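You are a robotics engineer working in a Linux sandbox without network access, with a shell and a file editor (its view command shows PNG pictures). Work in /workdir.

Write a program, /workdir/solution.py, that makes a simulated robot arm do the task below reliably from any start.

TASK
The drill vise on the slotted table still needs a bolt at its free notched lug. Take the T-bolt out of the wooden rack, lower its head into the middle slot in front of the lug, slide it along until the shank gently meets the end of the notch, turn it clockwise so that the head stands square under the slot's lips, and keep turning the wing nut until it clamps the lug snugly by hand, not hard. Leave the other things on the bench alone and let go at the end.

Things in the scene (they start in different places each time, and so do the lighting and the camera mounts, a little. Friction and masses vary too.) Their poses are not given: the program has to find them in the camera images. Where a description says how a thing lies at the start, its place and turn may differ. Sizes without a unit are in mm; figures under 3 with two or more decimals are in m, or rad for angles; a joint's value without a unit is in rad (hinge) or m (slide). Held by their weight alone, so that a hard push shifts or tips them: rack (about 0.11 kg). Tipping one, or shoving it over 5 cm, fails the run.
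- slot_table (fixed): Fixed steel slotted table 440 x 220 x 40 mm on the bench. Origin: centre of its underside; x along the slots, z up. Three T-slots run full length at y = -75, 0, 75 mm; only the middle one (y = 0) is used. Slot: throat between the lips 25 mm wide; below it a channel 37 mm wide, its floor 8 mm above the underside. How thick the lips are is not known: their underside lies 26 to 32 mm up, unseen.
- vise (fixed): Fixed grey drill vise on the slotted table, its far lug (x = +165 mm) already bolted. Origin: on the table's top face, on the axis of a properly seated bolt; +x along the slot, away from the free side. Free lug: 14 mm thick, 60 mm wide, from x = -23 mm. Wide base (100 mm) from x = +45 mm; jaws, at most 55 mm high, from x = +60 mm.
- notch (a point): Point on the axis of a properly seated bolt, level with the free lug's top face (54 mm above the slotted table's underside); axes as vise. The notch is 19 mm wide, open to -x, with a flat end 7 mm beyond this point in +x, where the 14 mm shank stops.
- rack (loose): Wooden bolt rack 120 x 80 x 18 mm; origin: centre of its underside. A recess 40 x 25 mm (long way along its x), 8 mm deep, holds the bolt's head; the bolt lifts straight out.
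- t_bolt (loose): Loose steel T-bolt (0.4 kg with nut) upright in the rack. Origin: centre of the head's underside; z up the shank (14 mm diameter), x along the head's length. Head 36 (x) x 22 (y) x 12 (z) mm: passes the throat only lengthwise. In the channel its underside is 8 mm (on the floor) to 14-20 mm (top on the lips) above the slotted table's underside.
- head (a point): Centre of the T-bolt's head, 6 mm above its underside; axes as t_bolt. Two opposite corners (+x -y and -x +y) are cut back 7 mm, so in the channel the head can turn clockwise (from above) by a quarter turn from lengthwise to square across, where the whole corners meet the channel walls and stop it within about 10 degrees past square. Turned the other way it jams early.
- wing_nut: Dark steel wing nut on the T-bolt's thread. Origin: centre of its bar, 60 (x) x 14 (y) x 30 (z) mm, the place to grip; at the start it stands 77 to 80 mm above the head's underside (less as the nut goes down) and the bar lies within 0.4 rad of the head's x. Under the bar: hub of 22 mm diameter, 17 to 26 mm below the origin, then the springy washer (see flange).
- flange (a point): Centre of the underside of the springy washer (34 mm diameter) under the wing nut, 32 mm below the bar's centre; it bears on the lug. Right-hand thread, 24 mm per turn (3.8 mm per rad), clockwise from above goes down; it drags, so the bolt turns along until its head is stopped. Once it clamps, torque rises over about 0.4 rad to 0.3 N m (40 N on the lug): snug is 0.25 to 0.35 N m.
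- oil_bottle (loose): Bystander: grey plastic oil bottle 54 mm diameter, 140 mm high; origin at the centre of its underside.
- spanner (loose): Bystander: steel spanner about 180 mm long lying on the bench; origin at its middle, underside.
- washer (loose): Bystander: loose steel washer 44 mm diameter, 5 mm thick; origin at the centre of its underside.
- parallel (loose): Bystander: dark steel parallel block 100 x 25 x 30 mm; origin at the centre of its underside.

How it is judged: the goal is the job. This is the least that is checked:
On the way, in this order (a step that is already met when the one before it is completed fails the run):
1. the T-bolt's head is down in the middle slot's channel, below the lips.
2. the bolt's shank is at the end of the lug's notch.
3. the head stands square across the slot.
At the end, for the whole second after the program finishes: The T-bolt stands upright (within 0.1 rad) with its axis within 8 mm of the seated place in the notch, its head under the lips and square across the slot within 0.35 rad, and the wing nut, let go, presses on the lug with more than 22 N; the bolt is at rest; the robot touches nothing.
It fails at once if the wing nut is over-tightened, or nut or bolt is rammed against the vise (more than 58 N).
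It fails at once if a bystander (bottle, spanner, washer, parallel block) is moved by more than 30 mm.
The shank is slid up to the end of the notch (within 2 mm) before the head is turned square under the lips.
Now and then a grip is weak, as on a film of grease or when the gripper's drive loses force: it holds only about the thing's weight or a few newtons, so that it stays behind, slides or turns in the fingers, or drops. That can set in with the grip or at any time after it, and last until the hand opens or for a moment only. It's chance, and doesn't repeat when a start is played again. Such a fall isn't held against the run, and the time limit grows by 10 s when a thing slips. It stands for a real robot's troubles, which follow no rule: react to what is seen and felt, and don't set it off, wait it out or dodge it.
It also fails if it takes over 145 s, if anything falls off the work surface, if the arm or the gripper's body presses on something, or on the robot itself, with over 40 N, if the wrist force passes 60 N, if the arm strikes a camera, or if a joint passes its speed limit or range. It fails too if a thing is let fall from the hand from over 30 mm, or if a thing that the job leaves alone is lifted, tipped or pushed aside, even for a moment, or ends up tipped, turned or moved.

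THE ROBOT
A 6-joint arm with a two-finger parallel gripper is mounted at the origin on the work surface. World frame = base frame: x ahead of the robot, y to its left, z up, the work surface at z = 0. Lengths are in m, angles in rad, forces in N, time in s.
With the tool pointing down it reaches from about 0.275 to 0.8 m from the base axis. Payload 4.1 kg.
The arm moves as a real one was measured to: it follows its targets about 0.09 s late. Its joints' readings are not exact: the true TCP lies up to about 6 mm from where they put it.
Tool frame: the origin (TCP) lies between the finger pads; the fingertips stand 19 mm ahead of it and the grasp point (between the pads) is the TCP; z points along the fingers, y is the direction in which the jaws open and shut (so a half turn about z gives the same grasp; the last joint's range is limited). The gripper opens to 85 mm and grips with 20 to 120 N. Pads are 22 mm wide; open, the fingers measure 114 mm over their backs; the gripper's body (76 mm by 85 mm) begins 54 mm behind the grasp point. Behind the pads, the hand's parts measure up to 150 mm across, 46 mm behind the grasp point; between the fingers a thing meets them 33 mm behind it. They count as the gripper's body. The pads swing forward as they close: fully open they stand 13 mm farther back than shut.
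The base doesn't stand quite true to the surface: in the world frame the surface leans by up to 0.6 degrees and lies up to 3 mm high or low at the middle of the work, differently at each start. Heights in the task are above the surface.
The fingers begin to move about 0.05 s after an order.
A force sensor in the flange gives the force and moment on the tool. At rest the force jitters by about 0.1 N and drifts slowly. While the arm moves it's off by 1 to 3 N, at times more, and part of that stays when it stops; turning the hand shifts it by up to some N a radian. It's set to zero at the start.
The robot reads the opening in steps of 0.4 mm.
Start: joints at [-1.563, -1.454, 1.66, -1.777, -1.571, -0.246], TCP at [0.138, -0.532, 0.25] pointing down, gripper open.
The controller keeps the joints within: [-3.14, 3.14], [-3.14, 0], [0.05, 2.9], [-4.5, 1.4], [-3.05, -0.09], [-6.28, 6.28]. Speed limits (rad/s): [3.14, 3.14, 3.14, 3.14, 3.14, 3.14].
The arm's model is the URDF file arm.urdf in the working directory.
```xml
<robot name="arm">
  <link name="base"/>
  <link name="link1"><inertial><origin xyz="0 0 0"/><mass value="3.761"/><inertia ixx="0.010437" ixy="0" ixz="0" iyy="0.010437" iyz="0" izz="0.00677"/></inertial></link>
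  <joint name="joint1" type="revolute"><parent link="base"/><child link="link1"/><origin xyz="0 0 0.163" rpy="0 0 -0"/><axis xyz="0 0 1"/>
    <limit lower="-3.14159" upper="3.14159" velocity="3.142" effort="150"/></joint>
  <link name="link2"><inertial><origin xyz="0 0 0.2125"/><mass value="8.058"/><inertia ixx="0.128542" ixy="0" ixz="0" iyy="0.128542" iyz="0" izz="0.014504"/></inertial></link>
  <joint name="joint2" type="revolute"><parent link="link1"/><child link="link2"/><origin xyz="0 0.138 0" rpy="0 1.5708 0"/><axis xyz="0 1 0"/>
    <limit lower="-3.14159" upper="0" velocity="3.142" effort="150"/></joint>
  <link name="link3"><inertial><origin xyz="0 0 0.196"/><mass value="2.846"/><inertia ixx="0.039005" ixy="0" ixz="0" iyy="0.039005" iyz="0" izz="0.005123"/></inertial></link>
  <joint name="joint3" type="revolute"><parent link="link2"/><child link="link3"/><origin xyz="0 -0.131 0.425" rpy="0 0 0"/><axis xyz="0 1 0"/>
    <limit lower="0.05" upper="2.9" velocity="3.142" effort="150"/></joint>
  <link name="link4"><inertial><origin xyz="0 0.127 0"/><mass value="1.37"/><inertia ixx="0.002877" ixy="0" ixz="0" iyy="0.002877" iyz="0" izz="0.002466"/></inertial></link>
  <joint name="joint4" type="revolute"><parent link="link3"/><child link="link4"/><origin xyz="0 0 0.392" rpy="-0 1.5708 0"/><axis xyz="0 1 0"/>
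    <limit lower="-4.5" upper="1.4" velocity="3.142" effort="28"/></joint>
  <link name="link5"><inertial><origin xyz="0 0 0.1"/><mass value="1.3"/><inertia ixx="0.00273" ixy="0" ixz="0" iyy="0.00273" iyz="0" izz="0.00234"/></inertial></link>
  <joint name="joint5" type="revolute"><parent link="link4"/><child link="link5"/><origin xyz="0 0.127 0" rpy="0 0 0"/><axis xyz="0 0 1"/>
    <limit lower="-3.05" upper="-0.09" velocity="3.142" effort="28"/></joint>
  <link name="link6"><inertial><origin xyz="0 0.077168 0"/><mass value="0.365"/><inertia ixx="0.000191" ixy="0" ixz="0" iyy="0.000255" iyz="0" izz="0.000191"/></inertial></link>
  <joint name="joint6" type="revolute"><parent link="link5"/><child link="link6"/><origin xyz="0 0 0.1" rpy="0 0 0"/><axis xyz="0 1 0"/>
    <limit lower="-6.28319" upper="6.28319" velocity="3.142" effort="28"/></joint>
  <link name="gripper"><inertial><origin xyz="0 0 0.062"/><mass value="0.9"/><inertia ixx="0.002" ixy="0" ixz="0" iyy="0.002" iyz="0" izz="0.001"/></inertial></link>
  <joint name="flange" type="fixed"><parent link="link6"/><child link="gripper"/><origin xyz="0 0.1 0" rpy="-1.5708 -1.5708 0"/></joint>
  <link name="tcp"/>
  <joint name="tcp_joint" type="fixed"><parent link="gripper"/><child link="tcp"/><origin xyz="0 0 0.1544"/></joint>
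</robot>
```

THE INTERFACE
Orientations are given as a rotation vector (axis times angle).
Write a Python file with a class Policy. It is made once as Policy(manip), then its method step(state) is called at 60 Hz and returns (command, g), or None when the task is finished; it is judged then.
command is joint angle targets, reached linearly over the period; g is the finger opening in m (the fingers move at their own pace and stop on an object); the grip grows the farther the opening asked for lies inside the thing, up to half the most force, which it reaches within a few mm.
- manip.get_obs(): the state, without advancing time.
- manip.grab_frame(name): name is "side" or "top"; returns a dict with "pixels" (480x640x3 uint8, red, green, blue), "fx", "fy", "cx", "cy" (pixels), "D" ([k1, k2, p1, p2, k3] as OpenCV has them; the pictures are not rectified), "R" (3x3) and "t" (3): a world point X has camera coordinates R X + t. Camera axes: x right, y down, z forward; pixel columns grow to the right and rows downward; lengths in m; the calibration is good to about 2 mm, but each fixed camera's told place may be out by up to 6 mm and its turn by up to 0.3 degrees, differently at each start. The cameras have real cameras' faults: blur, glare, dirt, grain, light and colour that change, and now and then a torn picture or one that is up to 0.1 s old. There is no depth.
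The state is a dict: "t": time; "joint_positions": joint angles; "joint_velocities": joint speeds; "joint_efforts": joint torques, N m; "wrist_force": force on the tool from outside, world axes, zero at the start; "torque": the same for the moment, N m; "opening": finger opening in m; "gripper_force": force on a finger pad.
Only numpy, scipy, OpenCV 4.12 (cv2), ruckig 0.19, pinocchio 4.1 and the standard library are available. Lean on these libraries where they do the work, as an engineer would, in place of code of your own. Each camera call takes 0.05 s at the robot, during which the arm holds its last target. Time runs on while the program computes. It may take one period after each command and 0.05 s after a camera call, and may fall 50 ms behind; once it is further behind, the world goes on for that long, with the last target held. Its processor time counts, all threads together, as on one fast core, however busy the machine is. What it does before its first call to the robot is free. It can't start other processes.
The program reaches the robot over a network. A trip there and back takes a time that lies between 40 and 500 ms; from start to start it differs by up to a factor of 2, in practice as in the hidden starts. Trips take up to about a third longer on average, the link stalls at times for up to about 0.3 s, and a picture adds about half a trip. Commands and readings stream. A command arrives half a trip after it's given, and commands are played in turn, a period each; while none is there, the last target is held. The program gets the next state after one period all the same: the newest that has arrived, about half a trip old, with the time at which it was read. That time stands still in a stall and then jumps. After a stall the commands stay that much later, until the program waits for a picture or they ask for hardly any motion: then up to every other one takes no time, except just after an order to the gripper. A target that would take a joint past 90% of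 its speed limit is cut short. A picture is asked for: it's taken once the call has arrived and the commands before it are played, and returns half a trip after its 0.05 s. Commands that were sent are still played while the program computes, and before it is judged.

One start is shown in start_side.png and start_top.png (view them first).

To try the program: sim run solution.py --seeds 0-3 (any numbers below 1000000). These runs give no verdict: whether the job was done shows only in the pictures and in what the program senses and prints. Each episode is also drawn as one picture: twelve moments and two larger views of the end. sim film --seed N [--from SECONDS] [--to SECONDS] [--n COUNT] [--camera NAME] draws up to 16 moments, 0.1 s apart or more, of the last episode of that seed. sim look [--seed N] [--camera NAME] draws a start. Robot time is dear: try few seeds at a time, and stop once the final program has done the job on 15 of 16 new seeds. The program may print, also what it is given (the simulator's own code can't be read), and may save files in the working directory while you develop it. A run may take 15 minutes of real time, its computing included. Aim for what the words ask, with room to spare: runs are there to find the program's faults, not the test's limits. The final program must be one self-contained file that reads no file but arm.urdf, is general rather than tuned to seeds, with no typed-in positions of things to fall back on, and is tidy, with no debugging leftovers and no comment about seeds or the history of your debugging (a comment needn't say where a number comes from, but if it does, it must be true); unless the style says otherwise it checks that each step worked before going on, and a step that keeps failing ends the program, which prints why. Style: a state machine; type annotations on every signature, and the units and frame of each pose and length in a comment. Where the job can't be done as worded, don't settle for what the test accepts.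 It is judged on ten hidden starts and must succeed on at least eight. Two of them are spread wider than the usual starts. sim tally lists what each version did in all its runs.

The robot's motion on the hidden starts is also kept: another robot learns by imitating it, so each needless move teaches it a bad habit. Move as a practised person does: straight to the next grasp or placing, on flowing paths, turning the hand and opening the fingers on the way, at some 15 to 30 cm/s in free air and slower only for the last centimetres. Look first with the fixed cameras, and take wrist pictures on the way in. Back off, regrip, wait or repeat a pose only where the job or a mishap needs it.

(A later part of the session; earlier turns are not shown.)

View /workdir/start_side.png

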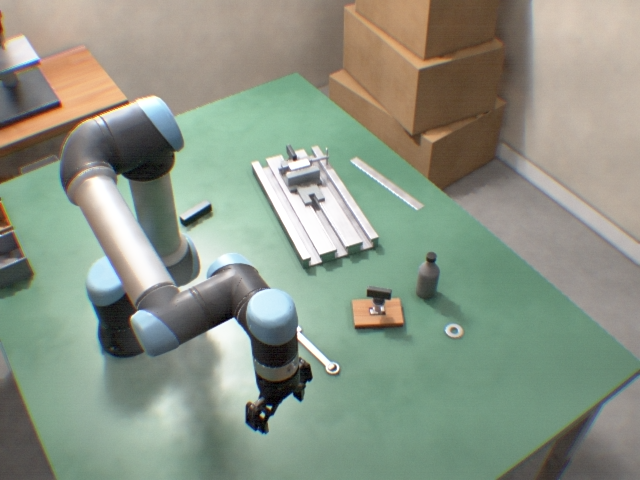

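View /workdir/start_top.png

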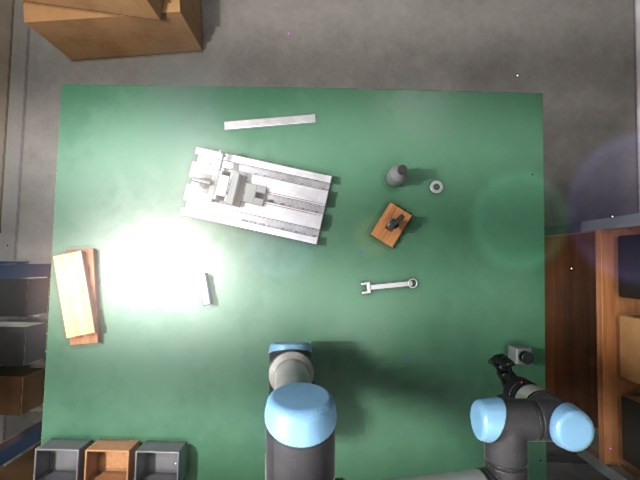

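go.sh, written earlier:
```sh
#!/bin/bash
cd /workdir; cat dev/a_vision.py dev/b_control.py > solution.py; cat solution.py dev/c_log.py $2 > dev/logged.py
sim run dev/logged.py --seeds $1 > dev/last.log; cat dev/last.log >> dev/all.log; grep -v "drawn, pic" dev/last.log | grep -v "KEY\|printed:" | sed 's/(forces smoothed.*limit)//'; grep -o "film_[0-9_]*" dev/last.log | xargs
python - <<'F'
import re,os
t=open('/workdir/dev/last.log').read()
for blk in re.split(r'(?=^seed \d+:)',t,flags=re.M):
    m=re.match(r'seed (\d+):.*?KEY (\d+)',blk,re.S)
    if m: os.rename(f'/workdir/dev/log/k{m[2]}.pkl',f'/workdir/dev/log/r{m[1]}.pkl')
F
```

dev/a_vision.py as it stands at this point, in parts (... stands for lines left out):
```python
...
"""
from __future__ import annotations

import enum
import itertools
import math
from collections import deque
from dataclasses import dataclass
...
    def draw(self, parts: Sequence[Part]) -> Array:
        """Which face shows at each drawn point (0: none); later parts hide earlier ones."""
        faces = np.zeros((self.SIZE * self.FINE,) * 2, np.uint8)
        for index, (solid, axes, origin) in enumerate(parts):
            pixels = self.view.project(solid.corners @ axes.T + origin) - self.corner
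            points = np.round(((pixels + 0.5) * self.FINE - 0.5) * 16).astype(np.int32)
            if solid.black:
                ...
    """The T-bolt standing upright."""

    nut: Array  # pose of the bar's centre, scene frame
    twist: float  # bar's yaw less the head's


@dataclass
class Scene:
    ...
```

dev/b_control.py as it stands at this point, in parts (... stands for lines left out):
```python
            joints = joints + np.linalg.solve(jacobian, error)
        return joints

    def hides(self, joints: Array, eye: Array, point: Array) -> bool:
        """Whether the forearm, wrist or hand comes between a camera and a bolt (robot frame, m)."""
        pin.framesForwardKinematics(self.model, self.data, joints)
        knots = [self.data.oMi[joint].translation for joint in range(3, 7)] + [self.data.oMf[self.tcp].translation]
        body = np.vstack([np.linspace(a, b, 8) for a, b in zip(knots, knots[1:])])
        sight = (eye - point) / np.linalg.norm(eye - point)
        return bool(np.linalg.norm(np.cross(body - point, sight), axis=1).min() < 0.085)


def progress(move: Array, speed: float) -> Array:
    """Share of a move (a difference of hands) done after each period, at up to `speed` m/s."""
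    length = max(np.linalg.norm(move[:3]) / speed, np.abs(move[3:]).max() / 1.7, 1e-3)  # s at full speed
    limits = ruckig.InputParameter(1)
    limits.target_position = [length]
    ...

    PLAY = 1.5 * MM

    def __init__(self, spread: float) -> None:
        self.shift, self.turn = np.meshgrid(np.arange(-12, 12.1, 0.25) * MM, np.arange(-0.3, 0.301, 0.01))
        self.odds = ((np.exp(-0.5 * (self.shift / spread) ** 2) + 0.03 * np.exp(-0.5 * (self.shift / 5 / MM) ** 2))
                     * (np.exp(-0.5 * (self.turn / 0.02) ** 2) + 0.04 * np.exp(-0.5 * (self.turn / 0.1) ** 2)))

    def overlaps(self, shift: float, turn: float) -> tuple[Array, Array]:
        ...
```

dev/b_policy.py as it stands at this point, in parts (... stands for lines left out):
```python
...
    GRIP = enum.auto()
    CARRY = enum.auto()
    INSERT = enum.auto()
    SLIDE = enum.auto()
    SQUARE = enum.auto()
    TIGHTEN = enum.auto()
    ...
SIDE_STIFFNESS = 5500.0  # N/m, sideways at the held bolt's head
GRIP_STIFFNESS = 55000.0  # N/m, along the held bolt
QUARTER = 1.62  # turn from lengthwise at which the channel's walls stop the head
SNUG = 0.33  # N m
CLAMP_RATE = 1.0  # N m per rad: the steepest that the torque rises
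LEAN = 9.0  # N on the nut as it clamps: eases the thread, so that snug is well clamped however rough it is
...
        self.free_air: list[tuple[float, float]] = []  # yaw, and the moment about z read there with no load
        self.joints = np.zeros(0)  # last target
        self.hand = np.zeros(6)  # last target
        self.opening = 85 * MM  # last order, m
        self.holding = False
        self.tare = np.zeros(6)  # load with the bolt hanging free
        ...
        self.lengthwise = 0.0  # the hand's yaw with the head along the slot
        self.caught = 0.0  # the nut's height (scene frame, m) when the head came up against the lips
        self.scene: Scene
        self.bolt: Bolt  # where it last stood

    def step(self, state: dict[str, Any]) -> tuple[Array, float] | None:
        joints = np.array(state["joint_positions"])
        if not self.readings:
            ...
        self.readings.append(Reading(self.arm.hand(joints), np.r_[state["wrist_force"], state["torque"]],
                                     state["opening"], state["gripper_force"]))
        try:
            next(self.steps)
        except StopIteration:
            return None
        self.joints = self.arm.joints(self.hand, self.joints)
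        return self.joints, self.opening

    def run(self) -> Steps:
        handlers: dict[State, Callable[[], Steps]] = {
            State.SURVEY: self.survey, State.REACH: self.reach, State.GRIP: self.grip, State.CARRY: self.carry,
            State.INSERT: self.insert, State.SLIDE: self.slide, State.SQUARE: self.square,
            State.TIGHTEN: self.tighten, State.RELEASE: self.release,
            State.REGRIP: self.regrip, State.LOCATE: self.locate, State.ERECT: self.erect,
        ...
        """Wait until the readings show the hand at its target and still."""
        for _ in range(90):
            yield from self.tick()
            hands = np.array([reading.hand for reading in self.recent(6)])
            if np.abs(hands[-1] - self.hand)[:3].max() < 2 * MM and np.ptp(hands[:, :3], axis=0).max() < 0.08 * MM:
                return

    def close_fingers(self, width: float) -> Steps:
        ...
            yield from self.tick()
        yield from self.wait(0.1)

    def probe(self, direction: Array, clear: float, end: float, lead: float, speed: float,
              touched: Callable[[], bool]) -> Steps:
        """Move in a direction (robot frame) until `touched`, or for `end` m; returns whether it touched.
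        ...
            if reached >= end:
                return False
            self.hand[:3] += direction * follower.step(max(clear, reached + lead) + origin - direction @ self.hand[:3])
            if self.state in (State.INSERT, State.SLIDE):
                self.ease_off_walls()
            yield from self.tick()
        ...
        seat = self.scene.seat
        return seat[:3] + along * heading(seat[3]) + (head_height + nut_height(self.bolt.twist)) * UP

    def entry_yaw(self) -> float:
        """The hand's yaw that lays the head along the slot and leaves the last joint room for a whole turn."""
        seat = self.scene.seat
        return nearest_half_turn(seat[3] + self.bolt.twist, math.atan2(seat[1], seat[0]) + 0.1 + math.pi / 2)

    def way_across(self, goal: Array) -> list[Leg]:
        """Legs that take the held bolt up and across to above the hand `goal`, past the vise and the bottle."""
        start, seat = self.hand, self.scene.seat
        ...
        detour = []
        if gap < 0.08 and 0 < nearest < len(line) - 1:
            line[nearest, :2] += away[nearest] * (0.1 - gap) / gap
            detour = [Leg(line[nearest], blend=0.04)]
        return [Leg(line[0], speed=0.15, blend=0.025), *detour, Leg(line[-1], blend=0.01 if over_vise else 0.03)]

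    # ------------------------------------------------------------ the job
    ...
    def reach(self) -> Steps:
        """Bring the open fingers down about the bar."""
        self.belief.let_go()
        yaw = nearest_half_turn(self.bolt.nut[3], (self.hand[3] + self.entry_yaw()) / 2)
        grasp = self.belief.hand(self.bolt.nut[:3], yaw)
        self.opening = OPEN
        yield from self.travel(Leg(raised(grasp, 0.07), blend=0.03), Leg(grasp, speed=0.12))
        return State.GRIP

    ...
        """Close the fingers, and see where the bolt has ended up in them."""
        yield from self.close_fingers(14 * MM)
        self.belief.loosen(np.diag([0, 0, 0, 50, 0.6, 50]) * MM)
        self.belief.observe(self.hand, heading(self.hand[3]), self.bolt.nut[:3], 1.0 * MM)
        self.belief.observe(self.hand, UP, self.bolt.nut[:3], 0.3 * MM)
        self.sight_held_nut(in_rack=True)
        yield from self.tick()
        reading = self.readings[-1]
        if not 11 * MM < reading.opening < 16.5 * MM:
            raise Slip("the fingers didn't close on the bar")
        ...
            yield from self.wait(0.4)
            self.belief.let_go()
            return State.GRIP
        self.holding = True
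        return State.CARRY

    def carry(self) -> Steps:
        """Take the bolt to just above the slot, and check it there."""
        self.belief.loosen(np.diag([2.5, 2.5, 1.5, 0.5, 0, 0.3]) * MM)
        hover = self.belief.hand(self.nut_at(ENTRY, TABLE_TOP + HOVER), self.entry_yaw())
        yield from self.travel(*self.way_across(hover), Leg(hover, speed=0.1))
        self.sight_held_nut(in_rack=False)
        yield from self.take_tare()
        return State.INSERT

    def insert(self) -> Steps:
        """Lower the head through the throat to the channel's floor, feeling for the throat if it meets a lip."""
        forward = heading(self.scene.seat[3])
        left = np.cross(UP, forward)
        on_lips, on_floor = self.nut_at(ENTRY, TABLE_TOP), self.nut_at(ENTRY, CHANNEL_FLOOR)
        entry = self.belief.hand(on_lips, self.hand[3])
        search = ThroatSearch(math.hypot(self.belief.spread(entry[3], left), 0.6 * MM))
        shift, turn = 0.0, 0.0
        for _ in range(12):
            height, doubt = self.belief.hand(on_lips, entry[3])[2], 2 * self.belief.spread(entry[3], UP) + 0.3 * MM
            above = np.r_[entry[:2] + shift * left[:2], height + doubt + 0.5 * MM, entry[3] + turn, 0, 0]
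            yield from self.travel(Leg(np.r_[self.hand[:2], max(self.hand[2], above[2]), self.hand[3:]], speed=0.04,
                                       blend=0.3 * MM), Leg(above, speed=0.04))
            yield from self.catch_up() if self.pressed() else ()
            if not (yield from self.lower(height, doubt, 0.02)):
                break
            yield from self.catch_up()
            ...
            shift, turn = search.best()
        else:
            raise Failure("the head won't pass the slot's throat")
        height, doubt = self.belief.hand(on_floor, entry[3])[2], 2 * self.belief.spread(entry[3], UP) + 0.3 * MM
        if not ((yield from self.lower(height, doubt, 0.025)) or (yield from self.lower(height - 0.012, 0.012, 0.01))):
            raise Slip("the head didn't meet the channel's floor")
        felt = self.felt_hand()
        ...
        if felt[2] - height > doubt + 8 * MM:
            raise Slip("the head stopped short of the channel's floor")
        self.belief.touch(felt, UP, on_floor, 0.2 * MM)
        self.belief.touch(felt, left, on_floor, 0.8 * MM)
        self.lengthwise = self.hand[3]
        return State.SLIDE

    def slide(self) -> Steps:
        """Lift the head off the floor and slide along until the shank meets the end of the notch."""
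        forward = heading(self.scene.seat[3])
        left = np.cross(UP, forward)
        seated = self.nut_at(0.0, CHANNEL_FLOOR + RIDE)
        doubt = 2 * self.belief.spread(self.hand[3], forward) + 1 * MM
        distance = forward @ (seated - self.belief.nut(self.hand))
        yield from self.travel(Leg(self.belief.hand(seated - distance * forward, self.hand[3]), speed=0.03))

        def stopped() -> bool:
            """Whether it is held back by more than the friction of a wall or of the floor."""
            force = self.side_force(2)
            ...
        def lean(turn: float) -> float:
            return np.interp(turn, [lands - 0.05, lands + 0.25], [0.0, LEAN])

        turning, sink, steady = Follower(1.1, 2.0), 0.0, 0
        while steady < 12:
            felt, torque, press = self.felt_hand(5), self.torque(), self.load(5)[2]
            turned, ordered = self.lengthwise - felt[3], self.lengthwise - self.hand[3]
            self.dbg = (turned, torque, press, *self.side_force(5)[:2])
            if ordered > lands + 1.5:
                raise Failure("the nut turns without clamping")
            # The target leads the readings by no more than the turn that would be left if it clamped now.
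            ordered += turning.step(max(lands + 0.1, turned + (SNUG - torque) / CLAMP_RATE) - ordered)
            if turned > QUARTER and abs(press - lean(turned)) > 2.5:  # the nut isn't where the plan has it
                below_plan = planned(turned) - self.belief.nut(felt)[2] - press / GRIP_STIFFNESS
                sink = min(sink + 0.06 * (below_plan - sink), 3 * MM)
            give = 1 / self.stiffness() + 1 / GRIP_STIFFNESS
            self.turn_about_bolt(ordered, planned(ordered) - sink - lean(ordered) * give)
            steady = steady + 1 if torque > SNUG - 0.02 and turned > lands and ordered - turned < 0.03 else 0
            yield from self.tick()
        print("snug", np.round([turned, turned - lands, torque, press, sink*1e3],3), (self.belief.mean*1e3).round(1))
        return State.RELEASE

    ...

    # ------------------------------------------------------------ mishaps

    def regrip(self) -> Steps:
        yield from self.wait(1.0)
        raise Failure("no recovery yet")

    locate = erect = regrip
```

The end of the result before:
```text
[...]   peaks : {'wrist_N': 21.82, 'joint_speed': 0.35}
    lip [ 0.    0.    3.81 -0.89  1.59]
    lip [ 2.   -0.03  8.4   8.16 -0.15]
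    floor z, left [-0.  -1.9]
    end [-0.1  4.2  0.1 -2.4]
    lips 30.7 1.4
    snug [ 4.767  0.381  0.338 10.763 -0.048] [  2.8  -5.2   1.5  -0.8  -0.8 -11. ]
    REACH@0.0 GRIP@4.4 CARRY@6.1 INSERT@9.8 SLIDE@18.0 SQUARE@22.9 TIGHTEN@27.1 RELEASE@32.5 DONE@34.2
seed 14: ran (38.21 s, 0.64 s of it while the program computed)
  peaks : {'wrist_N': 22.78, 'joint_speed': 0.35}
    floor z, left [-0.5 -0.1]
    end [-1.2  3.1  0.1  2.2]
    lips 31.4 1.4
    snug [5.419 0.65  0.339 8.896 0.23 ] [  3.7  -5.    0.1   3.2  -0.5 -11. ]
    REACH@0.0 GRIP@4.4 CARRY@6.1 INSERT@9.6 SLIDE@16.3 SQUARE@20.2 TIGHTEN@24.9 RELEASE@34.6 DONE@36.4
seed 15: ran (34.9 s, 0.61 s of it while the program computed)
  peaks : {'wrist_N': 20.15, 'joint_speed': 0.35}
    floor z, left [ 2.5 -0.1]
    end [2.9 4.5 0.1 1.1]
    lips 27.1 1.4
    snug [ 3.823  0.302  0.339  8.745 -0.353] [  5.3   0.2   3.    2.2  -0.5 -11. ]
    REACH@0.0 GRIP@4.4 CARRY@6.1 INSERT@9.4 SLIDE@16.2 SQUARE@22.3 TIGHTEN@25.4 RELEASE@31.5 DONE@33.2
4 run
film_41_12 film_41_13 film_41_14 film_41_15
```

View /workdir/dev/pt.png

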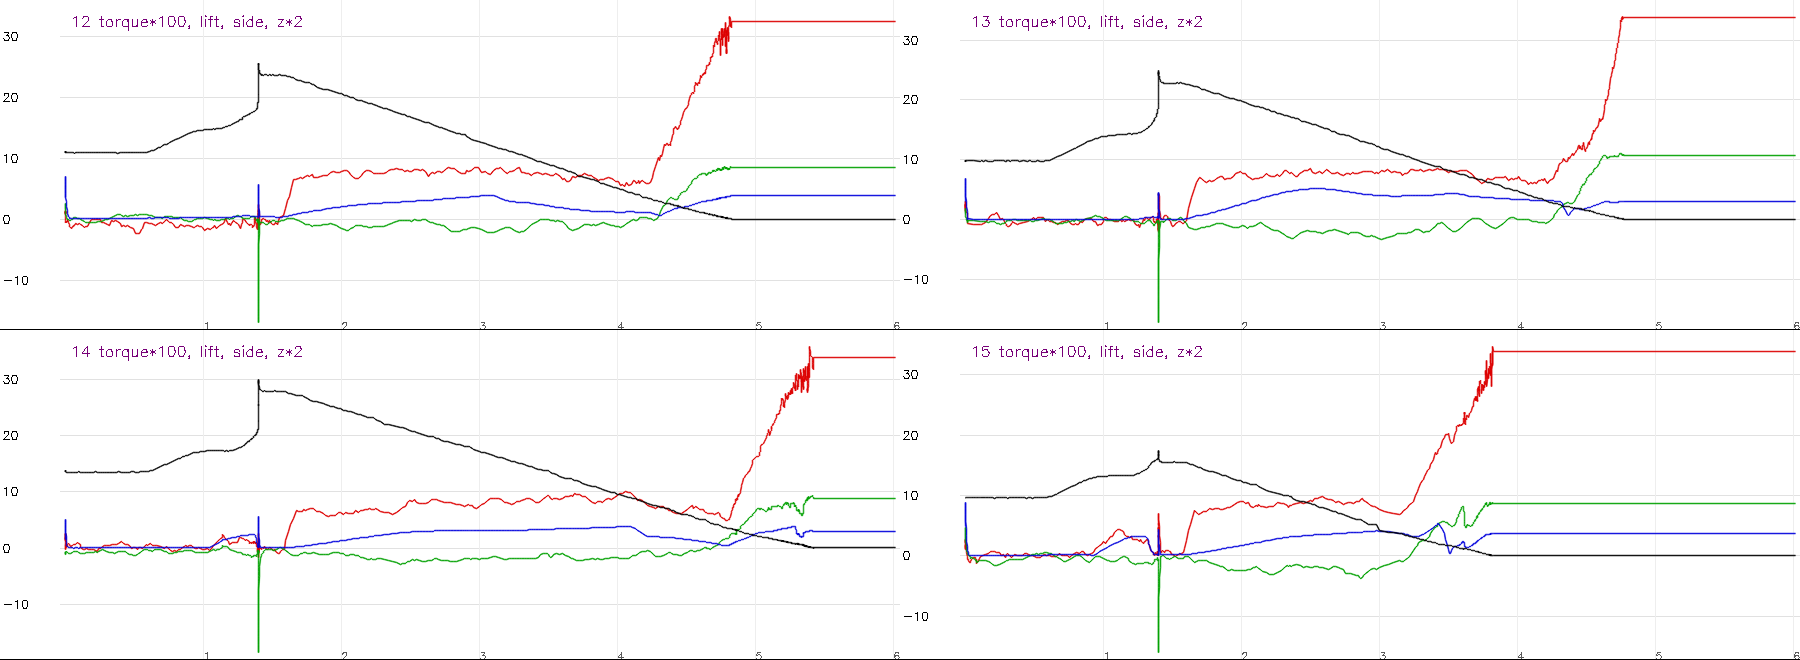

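```bash
cd /workdir; python - <<'E'
import glob,pickle,numpy as np
for f in sorted(glob.glob('dev/log/r*.pkl')):
    log=pickle.load(open(f,'rb'))[0]; F=[l['gripper_force'] for l in log if l['state'] in('CARRY','INSERT','SLIDE','SQUARE','TIGHTEN')][10:]; print(f[8:-4],round(min(F)),end='; ')
s=open('dev/a_vision.py').read()
s=s.replace('''    twist: float  # bar's yaw less the head's
''','''    twist: float  # bar's yaw less the head's
    sigma: float = 0.0  # m, by which its place is less sure than it was in the rack
''')
s+='''

def changes(view: View, first: View) -> Array:
    """How much each pixel differs from the first picture, slow changes of light and colour aside."""
    ratio = np.log(view.soft @ COLOURS + 20) - np.log(first.soft @ COLOURS + 20)
    coarse = cv2.medianBlur(np.uint8(np.clip(ratio * 60 + 128, 0, 255)), 41)
    return np.tanh(np.linalg.norm(ratio - (coarse - 128.0) / 60, axis=-1) / 0.5).astype(np.float32)


COLOURS = np.linalg.inv(np.array([[1 / 3, 1, 0], [1 / 3, -1, 1], [1 / 3, 0, -1]], np.float32))  # back to R, G, B


def without_bolt(first: View, bolt: Bolt) -> View:
    """The first picture with the bolt painted out."""
    mask = np.zeros(first.soft.shape[:2], np.uint8)
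    for solid, axes, origin in bolt_parts(bolt.nut[:3], rot_z(bolt.nut[3]), bolt.twist):
        cv2.fillConvexPoly(mask, cv2.convexHull(first.project(solid.corners @ axes.T + origin).astype(np.int32)), 1)
    bare = copy.copy(first)
    colours = cv2.inpaint(np.uint8(np.clip(first.soft @ COLOURS, 0, 255)), cv2.dilate(mask, np.ones((7, 7))), 2,
                          cv2.INPAINT_TELEA)
    bare.soft = np.float32(colours @ np.linalg.inv(COLOURS))
    return bare


def find_loose_bolt(views: dict[str, View], scene: Scene, near: Array, twist: float) -> tuple[Array, Array, float]:
    """The nut's position (m) and axes (scene frame) and its twist, wherever the bolt has fallen about `near`."""
    firsts = {name: without_bolt(first, scene.bolt) for name, first in scene.views.items()}
    maps = {name: changes(view, firsts[name]) for name, view in views.items()}

    def new_at(points: Array, sigma: float) -> list[Array]:
        """For each camera, the change at a grid of points (scene frame, m), blurred by `sigma` pixels."""
        return [cv2.remap(blurred(maps[name], sigma), view.project(points), None, cv2.INTER_LINEAR)
                for name, view in views.items()]

    # Where both cameras see something new and compact.
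    span = np.arange(-0.25, 0.25, 0.005)
    grid = np.stack(np.meshgrid(near[0] + span, near[1] + span, np.arange(0.015, 0.125, 0.01)), -1)
    grid = grid.reshape(len(span), -1, 3)
    blobs = np.minimum(*np.subtract(new_at(grid, 3.0), 0.7 * np.array(new_at(grid, 12.0))))
    blobs *= np.exp(-np.square(grid[..., :2] - near[:2]).sum(-1) / 0.3 ** 2)
    middle = grid.reshape(-1, 3)[np.argmax(blobs)]

    # For each way it may stand or lie, the place where it covers most of the change.
    skeleton = np.array([(x, 0, z) for x in (-25, -12, 0, 12, 25) for z in (-10, 0, 10)]
                        + [(x, 0, z) for x in (-10, 0, 10) for z in (-22, -30, -72)] + [(0, 0, -42), (0, 0, -56)]) * MM
    around = np.array([(x, 0, z) for x in (-42, 42) for z in (-10, 10)] + [(x, 0, 26) for x in (-20, 0, 20)]
                      + [(x, 0, z) for x in (-28, 28) for z in (-35, -55)]) * MM
    steps = np.arange(-45, 46, 5) * MM
    places = middle + np.array(list(itertools.product(steps, steps, steps[5:-5:2])))
    standing = [rot_z(yaw) for yaw in np.radians(np.arange(0, 180, 15))]
    lying = [rot_z(yaw) @ Rotation.from_euler("x", math.pi / 2).as_matrix() for yaw in np.radians(np.arange(0, 360, 15))]
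    guesses = []
    for axes in standing + lying:
        fits = places[(places[:, 2] > 0.07) == (axes[2, 2] > 0.5)]
        if len(fits):
            cover = sum(new_at(fits[:, None] + np.vstack([skeleton, around]) @ axes.T, 1.0))
            score = cover[:, :len(skeleton)].mean(1) - 0.6 * cover[:, len(skeleton):].mean(1)
            guesses.append((score.max(), fits[np.argmax(score)], axes))
    guesses.sort(key=lambda guess: -guess[0])
    starts = [guesses[0], *[guess for guess in guesses if guess[2][:, 2] @ guesses[0][2][:, 2] < 0.3][:1]]

    def axes_of(values: Array) -> Array:
        return Rotation.from_rotvec(values[3:6]).as_matrix() @ basis

    def model(values: Array) -> list[Part]:
        return bolt_parts(values[:3], axes_of(values), values[6])

    results = []
    for _, values, basis in starts:
        values = np.r_[values, 0, 0, 0, twist]
        patches = [Patch(view, values[:3] - 0.03 * basis[:, 2], firsts[name]) for name, view in views.items()]
        for scale in (1.5, 1.0):
            for patch in patches:
                patch.attend(model(values))
            values, _ = fit_model(patches, model, values, scale * np.array([MM, MM, MM, 0.04, 0.04, 0.04, 0.08]))
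        results.append((values, axes_of(values)))
    drawings = [bolt_parts(values[:3], axes, values[6]) for values, axes in results]
    for patch in patches:
        patch.attend(sum(drawings, []))
    errors = [np.mean([patch.explain(parts) for patch in patches]) for parts in drawings]
    find_loose_bolt.dbg = (maps, middle, starts, results, errors)
    if min(errors) > 0.45:
        raise Failure("the bolt is nowhere to be seen")
    values, axes = results[int(np.argmin(errors))]
    return values[:3], axes, float(values[6])
'''
s=s.replace("import enum\n","import copy\nimport enum\n")
s=s.replace('''        for index, (solid, axes, origin) in enumerate(parts):
''','''        for index, (solid, axes, origin) in enumerate(parts):
''')
open('dev/a_vision.py','w').write(s)

s=open('dev/b_control.py').read()
s=s.replace("np.abs(move[3:]).max() / 1.7, 1e-3)","np.abs(move[3:]).max() / (6 * speed), 1e-3)").replace("at up to `speed` m/s.","at up to `speed` m/s and 6 x that in rad/s.")
s=s.replace('''eye: Array, point: Array) -> bool:
        """Whether the forearm, wrist or hand comes between a camera and a bolt (robot frame, m)."""''','''eye: Array, point: Array, radius: float = 0.03) -> bool:
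        """Whether the forearm, wrist or hand hides from a camera any of a ball about a point (robot frame, m)."""''').replace(".min() < 0.085)",".min() < 0.055 + radius)")
s=s.replace("def __init__(self, spread: float) -> None:\n        self.shift","def __init__(self, spread: float, turn_spread: float) -> None:\n        self.shift").replace("(self.turn / 0.02) ** 2) + 0.04 * np.exp(-0.5 * (self.turn / 0.1)","(self.turn / turn_spread) ** 2) + 0.04 * np.exp(-0.5 * (self.turn / 0.12)")
open('dev/b_control.py','w').write(s)

s=open('dev/b_policy.py').read()
s=s.replace("    SLIDE = enum","    BOTTOM = enum.auto()\n    SLIDE = enum").replace("State.INSERT: self.insert, State.SLIDE: self.slide, State.SQUARE: self.square,","State.INSERT: self.insert, State.BOTTOM: self.bottom, State.SLIDE: self.slide, State.SQUARE: self.square,")
s=s.replace("if self.state in (State.INSERT, State.SLIDE):","if self.state in (State.INSERT, State.BOTTOM, State.SLIDE):")
s=s.replace('''        on_lips, on_floor = self.nut_at(ENTRY, TABLE_TOP), self.nut_at(ENTRY, CHANNEL_FLOOR)
''','''        on_lips = self.nut_at(ENTRY, TABLE_TOP)
''').replace("Lower the head through the throat to the channel's floor, feeling for the throat if it meets a lip.","Lower the head into the slot's throat, feeling for the throat if it meets a lip.")
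s=s.replace("left), 0.6 * MM))","left), 0.6 * MM), 0.07 if self.bolt.sigma else 0.02)").replace("for _ in range(12):","for _ in range(20):")
s=s.replace("            yield from self.catch_up() if self.pressed() else ()\n","            if self.pressed():\n                yield from self.catch_up()\n")
s=s.replace('''        height, doubt = self.belief.hand(on_floor, entry[3])[2], 2 * self.belief.spread(entry[3], UP) + 0.3 * MM
''','''        self.lengthwise = self.hand[3]
        return State.BOTTOM

    def bottom(self) -> Steps:
        """Go on down until the head meets the channel's floor."""
        forward = heading(self.scene.seat[3])
        left = np.cross(UP, forward)
        along = forward @ (self.belief.nut(self.hand) - self.scene.seat[:3])
        on_floor = self.nut_at(along, CHANNEL_FLOOR)
        if along > -35 * MM:  # over the lug, the flange may land first
            on_floor[2] = max(on_floor[2], LUG_TOP + FLANGE_DROP)
        height, doubt = self.belief.hand(on_floor, self.hand[3])[2], 2 * self.belief.spread(self.hand[3], UP) + 0.3 * MM
''').replace('''        self.belief.touch(felt, left, on_floor, 0.8 * MM)
        self.lengthwise = self.hand[3]
''','''        self.belief.touch(felt, left, on_floor, 0.8 * MM)
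''')
s=s.replace('''            hands = np.array([reading.hand for reading in self.recent(6)])
            if np.abs(hands[-1] - self.hand)[:3].max() < 2 * MM and np.ptp(hands[:, :3], axis=0).max() < 0.08 * MM:
                return''','''            hands = np.array([reading.hand[:3] for reading in self.recent(6)])
            still = np.ptp(hands, axis=0).max() < 0.08 * MM and abs(self.load(3) - self.load(9))[2] < 0.3
            if still and np.abs(self.readings[-1].hand - self.hand).max() < 2 * MM:
                return''')
# tighten end
s=s.replace('''        turning, sink, steady = Follower(1.1, 2.0), 0.0, 0
        while steady < 12:
            felt, torque, press = self.felt_hand(5), self.torque(), self.load(5)[2]
''','''        turning, sink, unloaded = Follower(1.1, 2.0), 0.0, on_lug
        while True:
            felt, torque, press = self.felt_hand(5), self.torque(), self.load(5)[2]
''').replace('''            if ordered > lands + 1.5:
''','''            height = self.belief.nut(felt)[2] + press / GRIP_STIFFNESS
            if torque < 0.11:
                unloaded = min(height, on_lug + 0.7 * MM)
            # A smooth thread clamps harder for its torque. The washer's squeeze shows that, and less torque will do.
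            snug = np.interp(unloaded - height, [0.9 * MM, 1.3 * MM], SNUG[::-1])
            if turned > lands and torque > snug - 0.012 and ordered - turned < 0.05:
                break
            if ordered > lands + 1.5:
''').replace("(SNUG - torque)","(snug - torque)").replace('''                below_plan = planned(turned) - self.belief.nut(felt)[2] - press / GRIP_STIFFNESS
                sink = min(sink + 0.06 * (below_plan - sink), 3 * MM)''','''                sink = min(sink + 0.06 * (planned(turned) - height - sink), 3 * MM)''').replace("            steady = steady + 1 if torque > SNUG - 0.02 and turned > lands and ordered - turned < 0.03 else 0\n","").replace("SNUG = 0.33  # N m","SNUG = (0.29, 0.335)  # N m").replace("press, sink*1e3],3)","press, sink*1e3, (unloaded-height)*1e3],3)")
s=s.replace("def way_across(self, goal: Array)","def way_across(self, goal: Array, speed: float = 0.28)").replace("detour = [Leg(line[nearest], blend=0.04)]","detour = [Leg(line[nearest], speed, 0.04)]").replace("return [Leg(line[0], speed=0.15, blend=0.025), *detour, Leg(line[-1], blend=0.01 if over_vise else 0.03)]","return [Leg(line[0], 0.15, 0.025), *detour, Leg(line[-1], speed, 0.01 if over_vise else 0.03)]")
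s=s.replace('''        yaw = nearest_half_turn(self.bolt.nut[3], (self.hand[3] + self.entry_yaw()) / 2)
''','''        handy = self.entry_yaw() - 0.7 if self.in_slot(self.bolt.nut[:3]) else (self.hand[3] + self.entry_yaw()) / 2
        yaw = nearest_half_turn(self.bolt.nut[3], handy)
''').replace("Leg(raised(grasp, 0.07), blend=0.03), Leg(grasp, speed=0.12))","Leg(raised(grasp, 0.07), 0.15 if self.hand[5] > 0.1 or self.hand[5] < -0.1 else 0.28, 0.03), Leg(grasp, 0.12))")
s=s.replace('''self.bolt.nut[:3], 1.0 * MM)
        self.belief.observe(self.hand, UP, self.bolt.nut[:3], 0.3 * MM)
        self.sight_held_nut(in_rack=True)
        yield from self.tick()
''','''self.bolt.nut[:3], 1.0 * MM + self.bolt.sigma)
        self.belief.observe(self.hand, UP, self.bolt.nut[:3], 0.3 * MM + self.bolt.sigma)
        if self.bolt is self.scene.bolt:
            self.sight_held_nut(in_rack=True)
            yield from self.tick()
        else:
            yield from self.await_fingers()
''').replace('''        self.holding = True
        return State.CARRY
''','''        self.holding = True
        if not self.in_slot(self.bolt.nut[:3]):
            return State.CARRY
        self.lengthwise = self.entry_yaw()
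        yield from self.travel(Leg(raised(self.hand, RIDE), 0.03))
        yield from self.catch_up()
        yield from self.take_tare()
        return State.BOTTOM
''')
s=s.replace('''    def probe(self''','''    def await_fingers(self) -> Steps:
        """Wait until the readings show the fingers shut on something, or on nothing."""
        for _ in range(70):
            yield from self.tick()
            if all(reading.pad_force > 15 or reading.opening < self.opening + 1 * MM for reading in self.recent(8)):
                return

    def probe(self''')
s=s.replace('''    def entry_yaw(self)''','''    def in_slot(self, nut: Array) -> bool:
        """Whether an upright bolt with its nut there (scene frame, m) has its head down in the middle slot."""
        x, y, z = (nut - self.scene.table[:3]) @ rot_z(self.scene.table[3])
        return bool(abs(x) < 0.22 and abs(y) < 12 * MM and z < 0.1)

    def entry_yaw(self)''')
s=s.replace('''        self.opening = 85 * MM  # last''','''        self.stride = np.zeros(6)  # last change of the target
        self.opening = 85 * MM  # last''').replace('''        try:
            next(self.steps)
        except StopIteration:
            return None
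''','''        before = self.hand.copy()
        try:
            next(self.steps)
        except StopIteration:
            return None
        self.stride = self.hand - before
''').replace('''        self.bolt: Bolt  # where it last stood
''','''        self.bolt: Bolt  # where it last stood
        self.fallen: tuple[Array, Array]  # the nut's position (m) and axes when the bolt lies or leans, scene frame
''')
s=s[:s.index("    def regrip(self)")]+'''    def regrip(self) -> Steps:
        """Take a fresh grip on the nut where it stopped turning; the slot and the notch hold the bolt meanwhile."""
        firm = [reading for reading in self.readings if reading.pad_force > 15 and reading.opening < 14.5 * MM]
        yaw = (firm[-1].hand[3] if firm else self.hand[3]) + 0.02
        run_down = PITCH * max(self.lengthwise - yaw - QUARTER, 0.0)
        nut = self.nut_at(-0.4 * MM, CHANNEL_FLOOR - run_down)
        nut[2] = max(nut[2], min(LUG_TOP + FLANGE_DROP, self.belief.nut(self.hand)[2]))
        self.opening = 32 * MM
        yield from self.wait(0.2)
        yield from self.travel(Leg(self.belief.hand(nut, yaw), 0.1))
        yield from self.close_fingers(14 * MM)
        yield from self.await_fingers()
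        self.belief.loosen(np.diag([0, 0, 0, 1.0, 0.5, 0]) * MM)
        self.holding = True
        return State.TIGHTEN

    def locate(self) -> Steps:
        """Move the open hand out of the cameras' way and find the bolt."""
        near, stride = self.belief.nut(self.felt_hand()), self.stride
        self.opening = max(self.opening, OPEN)
        for share in np.linspace(1, 0, 12):
            self.hand = self.hand + share * stride
            yield from self.tick()
        above = np.r_[self.hand[:2], max(self.hand[2], 0.22), self.hand[3:]]
        for swing in np.arange(0.3, 1.3, 0.1):
            bearing = math.atan2(near[1], near[0]) + swing
            aside = np.r_[0.5 * heading(bearing)[:2], 0.25, self.hand[3], 0, 0]
            joints = functools.reduce(lambda last, hand: self.arm.joints(hand, last),
                                      np.linspace(self.hand, aside, 12), self.joints)
            if not any(self.arm.hides(joints, view.eye, near, 0.12) for view in self.scene.views.values()):
                break
        yield from self.travel(Leg(above, 0.2, 0.04), Leg(aside, 0.28))
        views = {name: self.look(name) for name in self.scene.views}
        nut, axes, twist = find_loose_bolt(views, self.scene, near, self.bolt.twist)
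        print("found", (nut*1e3).round(1), axes[:, 2].round(2), axes[:, 0].round(2), round(twist, 2), round(self.bolt.twist, 2))
        self.belief.loosen(np.diag([2.0, 2.0, 1.0, 0, 0, 0]) * MM)
        self.bolt = Bolt(np.r_[nut, math.atan2(axes[1, 0], axes[0, 0])], self.bolt.twist, 1.5 * MM)
        self.fallen = nut, axes
        return State.REACH if axes[2, 2] > math.cos(0.5 if self.in_slot(nut) else 0.15) else State.ERECT

    def erect(self) -> Steps:
        """Pick up the fallen bolt by the ends of its bar and stand it on the slotted table."""
        nut, axes = self.fallen
        jaws = axes[:, 0] * math.copysign(1, axes[:, 0] @ heading(self.hand[3] + math.pi / 2))
        if abs(jaws[2]) > 0.65:
            raise Failure("the bolt lies with its bar on end")
        # The hand comes as straight down as it can while it leans no more than a radian with the bolt upright.
        sideways = np.cross(jaws, axes[:, 2])
        lean = float(np.clip(math.atan2(sideways[2], axes[2, 2]), -1.0, 1.0))
        back = math.cos(lean) * axes[:, 2] + math.sin(lean) * sideways
        frame = np.column_stack([np.cross(jaws, back), jaws, back])
        ground = min((solid.corners @ turn.T + origin)[:, 2].min()
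                     for solid, turn, origin in bolt_parts(nut, axes, self.bolt.twist))
        tips = np.array(list(itertools.product((-11, 11), (-37, 37), [-14]))) * MM @ frame.T  # about the bar's ends
        rise = max((ground + 5 * MM - nut[2] - tips[:, 2].min()) / back[2], -2 * MM)
        angles = Rotation.from_matrix(frame).as_euler("ZXY")
        angles[0] += math.tau * round((self.hand[3] - angles[0]) / math.tau)
        grasp = np.r_[nut + rise * back + self.belief.mean[:3], angles]
        clear = grasp + np.r_[0.05 * back, 0, 0, 0]
        self.opening = 85 * MM
        yield from self.travel(Leg(np.r_[clear[:2], 0.2, angles], 0.2, 0.02), Leg(clear, 0.15))
        yield from self.catch_up()
        yield from self.take_tare()
        if (yield from self.probe(-back, 0.035, 0.0495, 1.0 * MM, 0.05, self.pressed)):
            yield from self.travel(Leg(self.felt_hand() + np.r_[9 * MM * back, 0, 0, 0], 0.05))
        rise = back @ (self.hand[:3] - self.belief.mean[:3] - nut)
        yield from self.close_fingers(60 * MM)
        yield from self.await_fingers()
        if self.readings[-1].opening < 56 * MM:
            raise Slip("the fingers didn't close on the bar's ends")

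        seat = self.scene.seat
        forward = heading(seat[3])
        inward = np.cross(UP, forward) * math.copysign(1, -np.cross(UP, forward) @ seat[:3])
        stand = self.nut_at(-0.12, TABLE_TOP) + 37.5 * MM * inward
        yaw = seat[3] + math.pi * (lean > 0)  # leaning away from the vise
        yaw += math.tau * round((np.clip(self.hand[3], -2.5, 2.5) - yaw) / math.tau)
        back = math.cos(lean) * UP + math.sin(lean) * heading(yaw)
        placed = np.r_[stand + rise * back + self.belief.mean[:3], yaw, 0, lean]
        yield from self.travel(*self.way_across(raised(placed, 0.02), 0.15), Leg(raised(placed, 0.02), 0.1))
        yield from self.catch_up()
        yield from self.take_tare()
        if self.readings[-1].opening < 56 * MM or not (yield from self.lower(placed[2], 0.009, 0.02)):
            raise Slip("the bolt didn't come down on the table")
        yield from self.travel(Leg(self.felt_hand(), 0.03))
        self.opening = 85 * MM
        yield from self.wait(0.3)
        clear = self.hand + np.r_[0.05 * back, 0, 0, 0]
        yield from self.travel(Leg(clear, 0.12, 0.01), Leg(raised(clear, 0.05), 0.15))
        self.bolt = Bolt(np.r_[stand, yaw + math.pi / 2], self.bolt.twist, 1.0 * MM)
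        return State.REACH
'''
open('dev/b_policy.py','w').write(s)
s=open('dev/a_vision.py').read().replace("import itertools\n","import functools\nimport itertools\n"); open('dev/a_vision.py','w').write(s)
E
cat > dev/mkinj.py <<'E'
import sys
# state, seconds into it, duration, opening(mm)
open('/workdir/dev/d_inj.py','w').write('''
_P3=Policy
PLAN=%s
class Policy(_P3):
    def step(s,st):
        r=super().step(st)
        if r is None: return r
        if not hasattr(s,'inj'):
            if not s.pics: return r
            k=int(abs(s.pics[0]['frame']['t'][0])*1e7); s.inj=PLAN[k%%len(PLAN)]; s.cnt=0; s.over=False; print('INJECT',s.inj)
        name,t0,dur,g=s.inj
        if (s.state.name==name or s.cnt>t0*60) and not s.over:
            s.cnt+=1
            if s.cnt>t0*60:
                if s.cnt>(t0+dur)*60 or s.opening>.02: s.over=True
                else: return r[0],g*1e-3
        return r
'''%sys.argv[1])
E
python dev/mkinj.py "[('CARRY',.5,.25,22),('CARRY',.9,.25,22),('CARRY',1.2,.25,22),('CARRY',1.6,.25,22)]"; dev/go.sh 16-19 dev/d_inj.py
```

```text
r0 58; r1 58; r10 58; r11 58; r12 58; r13 58; r14 58; r15 58; r3 58; r4 58; r5 58; r6 58; r7 58; r8 58; r9 58; seed 16: stopped at 46.10 s: the force at the wrist passed 60 N (46.1 s, 3.35 s of it while the program computed)
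  peaks : {'wrist_N': 60.13, 'joint_speed': 0.17}
    INJECT ('CARRY', 1.2, 0.25, 22)
    CARRY: the bolt has left the fingers
    found [ 542.7 -122.2   29.9] [0.24 0.91 0.33] [-0.91  0.1   0.39] 0.06 -0.13
    ERECT: the fingers didn't close on the bar's ends
    found [ 540.8 -122.8   30. ] [0.28 0.94 0.2 ] [-0.93  0.21  0.3 ] -0.05 -0.13
    ERECT: the fingers didn't close on the bar's ends
    found [ 543.4 -125.1   16.7] [ 0.35  0.94 -0.01] [-0.94  0.35  0.05] -0.31 -0.13
seed 17: ran (62.28 s, 2.02 s of it while the program computed)
  peaks : {'wrist_N': 16.82, 'joint_speed': 0.57}
    INJECT ('CARRY', 1.6, 0.25, 22)
    CARRY: the bolt has left the fingers
    found [646.4 -86.8  46.7] [ 0.89 -0.46  0.01] [0.46 0.89 0.08] -0.37 -0.08
    floor z, left [ 1.7 -1. ]
    end [ 2.   4.6  0.  -0. ]
    lips 29.7 1.4
    snug [ 4.386  0.353  0.325 10.337  0.     0.809] [  6.7  -6.4   0.3   2.1  -0.4 -11.3]
    REACH@0.0 GRIP@3.9 CARRY@5.3 LOCATE@8.6 ERECT@10.5 REACH@34.5 GRIP@36.8 CARRY@37.9 INSERT@40.3 BOTTOM@43.7 SLIDE@46.0 SQUARE@51.0 TIGHTEN@54.4 RELEASE@59.1 DONE@60.7
seed 18: ran (64.56 s, 1.9 s of it while the program computed)
  peaks : {'wrist_N': 23.48, 'joint_speed': 0.48}
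    INJECT ('CARRY', 0.9, 0.25, 22)
    CARRY: the bolt has left the fingers
    found [ 492.9 -184.7   52. ] [0.36 0.71 0.6 ] [-0.81  0.56 -0.17] -0.39 -0.18
    floor z, left [ 0.1 -0.1]
    end [-0.5  4.1  0.   0.1]
    lips 28.6 1.4
    snug [ 3.876  0.245  0.301  8.956 -0.145  1.105] [  1.7  -5.6   0.8   0.6  -0.5 -11.6]
    REACH@0.0 GRIP@4.1 CARRY@6.0 LOCATE@7.8 ERECT@9.6 REACH@34.3 GRIP@36.6 CARRY@37.8 INSERT@40.1 BOTTOM@44.6 SLIDE@48.0 SQUARE@52.5 TIGHTEN@56.1 RELEASE@61.1 DONE@62.8
seed 19: ran (104.82 s, 5.57 s of it while the program computed)
  peaks : {'wrist_N': 43.75, 'joint_speed': 0.35}
    INJECT ('CARRY', 0.5, 0.25, 22)
    CARRY: the bolt has left the fingers
    found [ 461.3 -256.8   27.4] [ 0.5  -0.84  0.23] [ 0.83  0.37 -0.43] 0.36 0.06
    ERECT: the fingers didn't close on the bar's ends
    found [ 458.9 -240.4   37.8] [0.24 0.96 0.15] [-0.96  0.22  0.16] 0.35 0.06
    ERECT: the fingers didn't close on the bar's ends
    found [ 461.4 -184.3    6.6] [ 0.09  1.   -0.03] [-0.97  0.1   0.21] -0.0 0.06
    ERECT: the fingers didn't close on the bar's ends
    found [ 466.8 -186.2   14.3] [0.17 0.98 0.08] [-0.97  0.16  0.16] -0.13 0.06
    ERECT: the fingers didn't close on the bar's ends
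    found [ 468.6 -189.8   18.2] [0.14 0.97 0.21] [-0.96  0.08  0.26] -0.11 0.06
    ERECT: the fingers didn't close on the bar's ends
    Giving up in LOCATE: this step keeps failing
    REACH@0.0 GRIP@4.3 CARRY@6.1 LOCATE@7.5 ERECT@9.1 LOCATE@19.1 ERECT@21.9 LOCATE@40.2 ERECT@43.2 LOCATE@61.9 ERECT@64.7 LOCATE@83.4 ERECT@86.2 LOCATE@103.0
4 run
film_45_16 film_45_17 film_45_18 film_45_19
```

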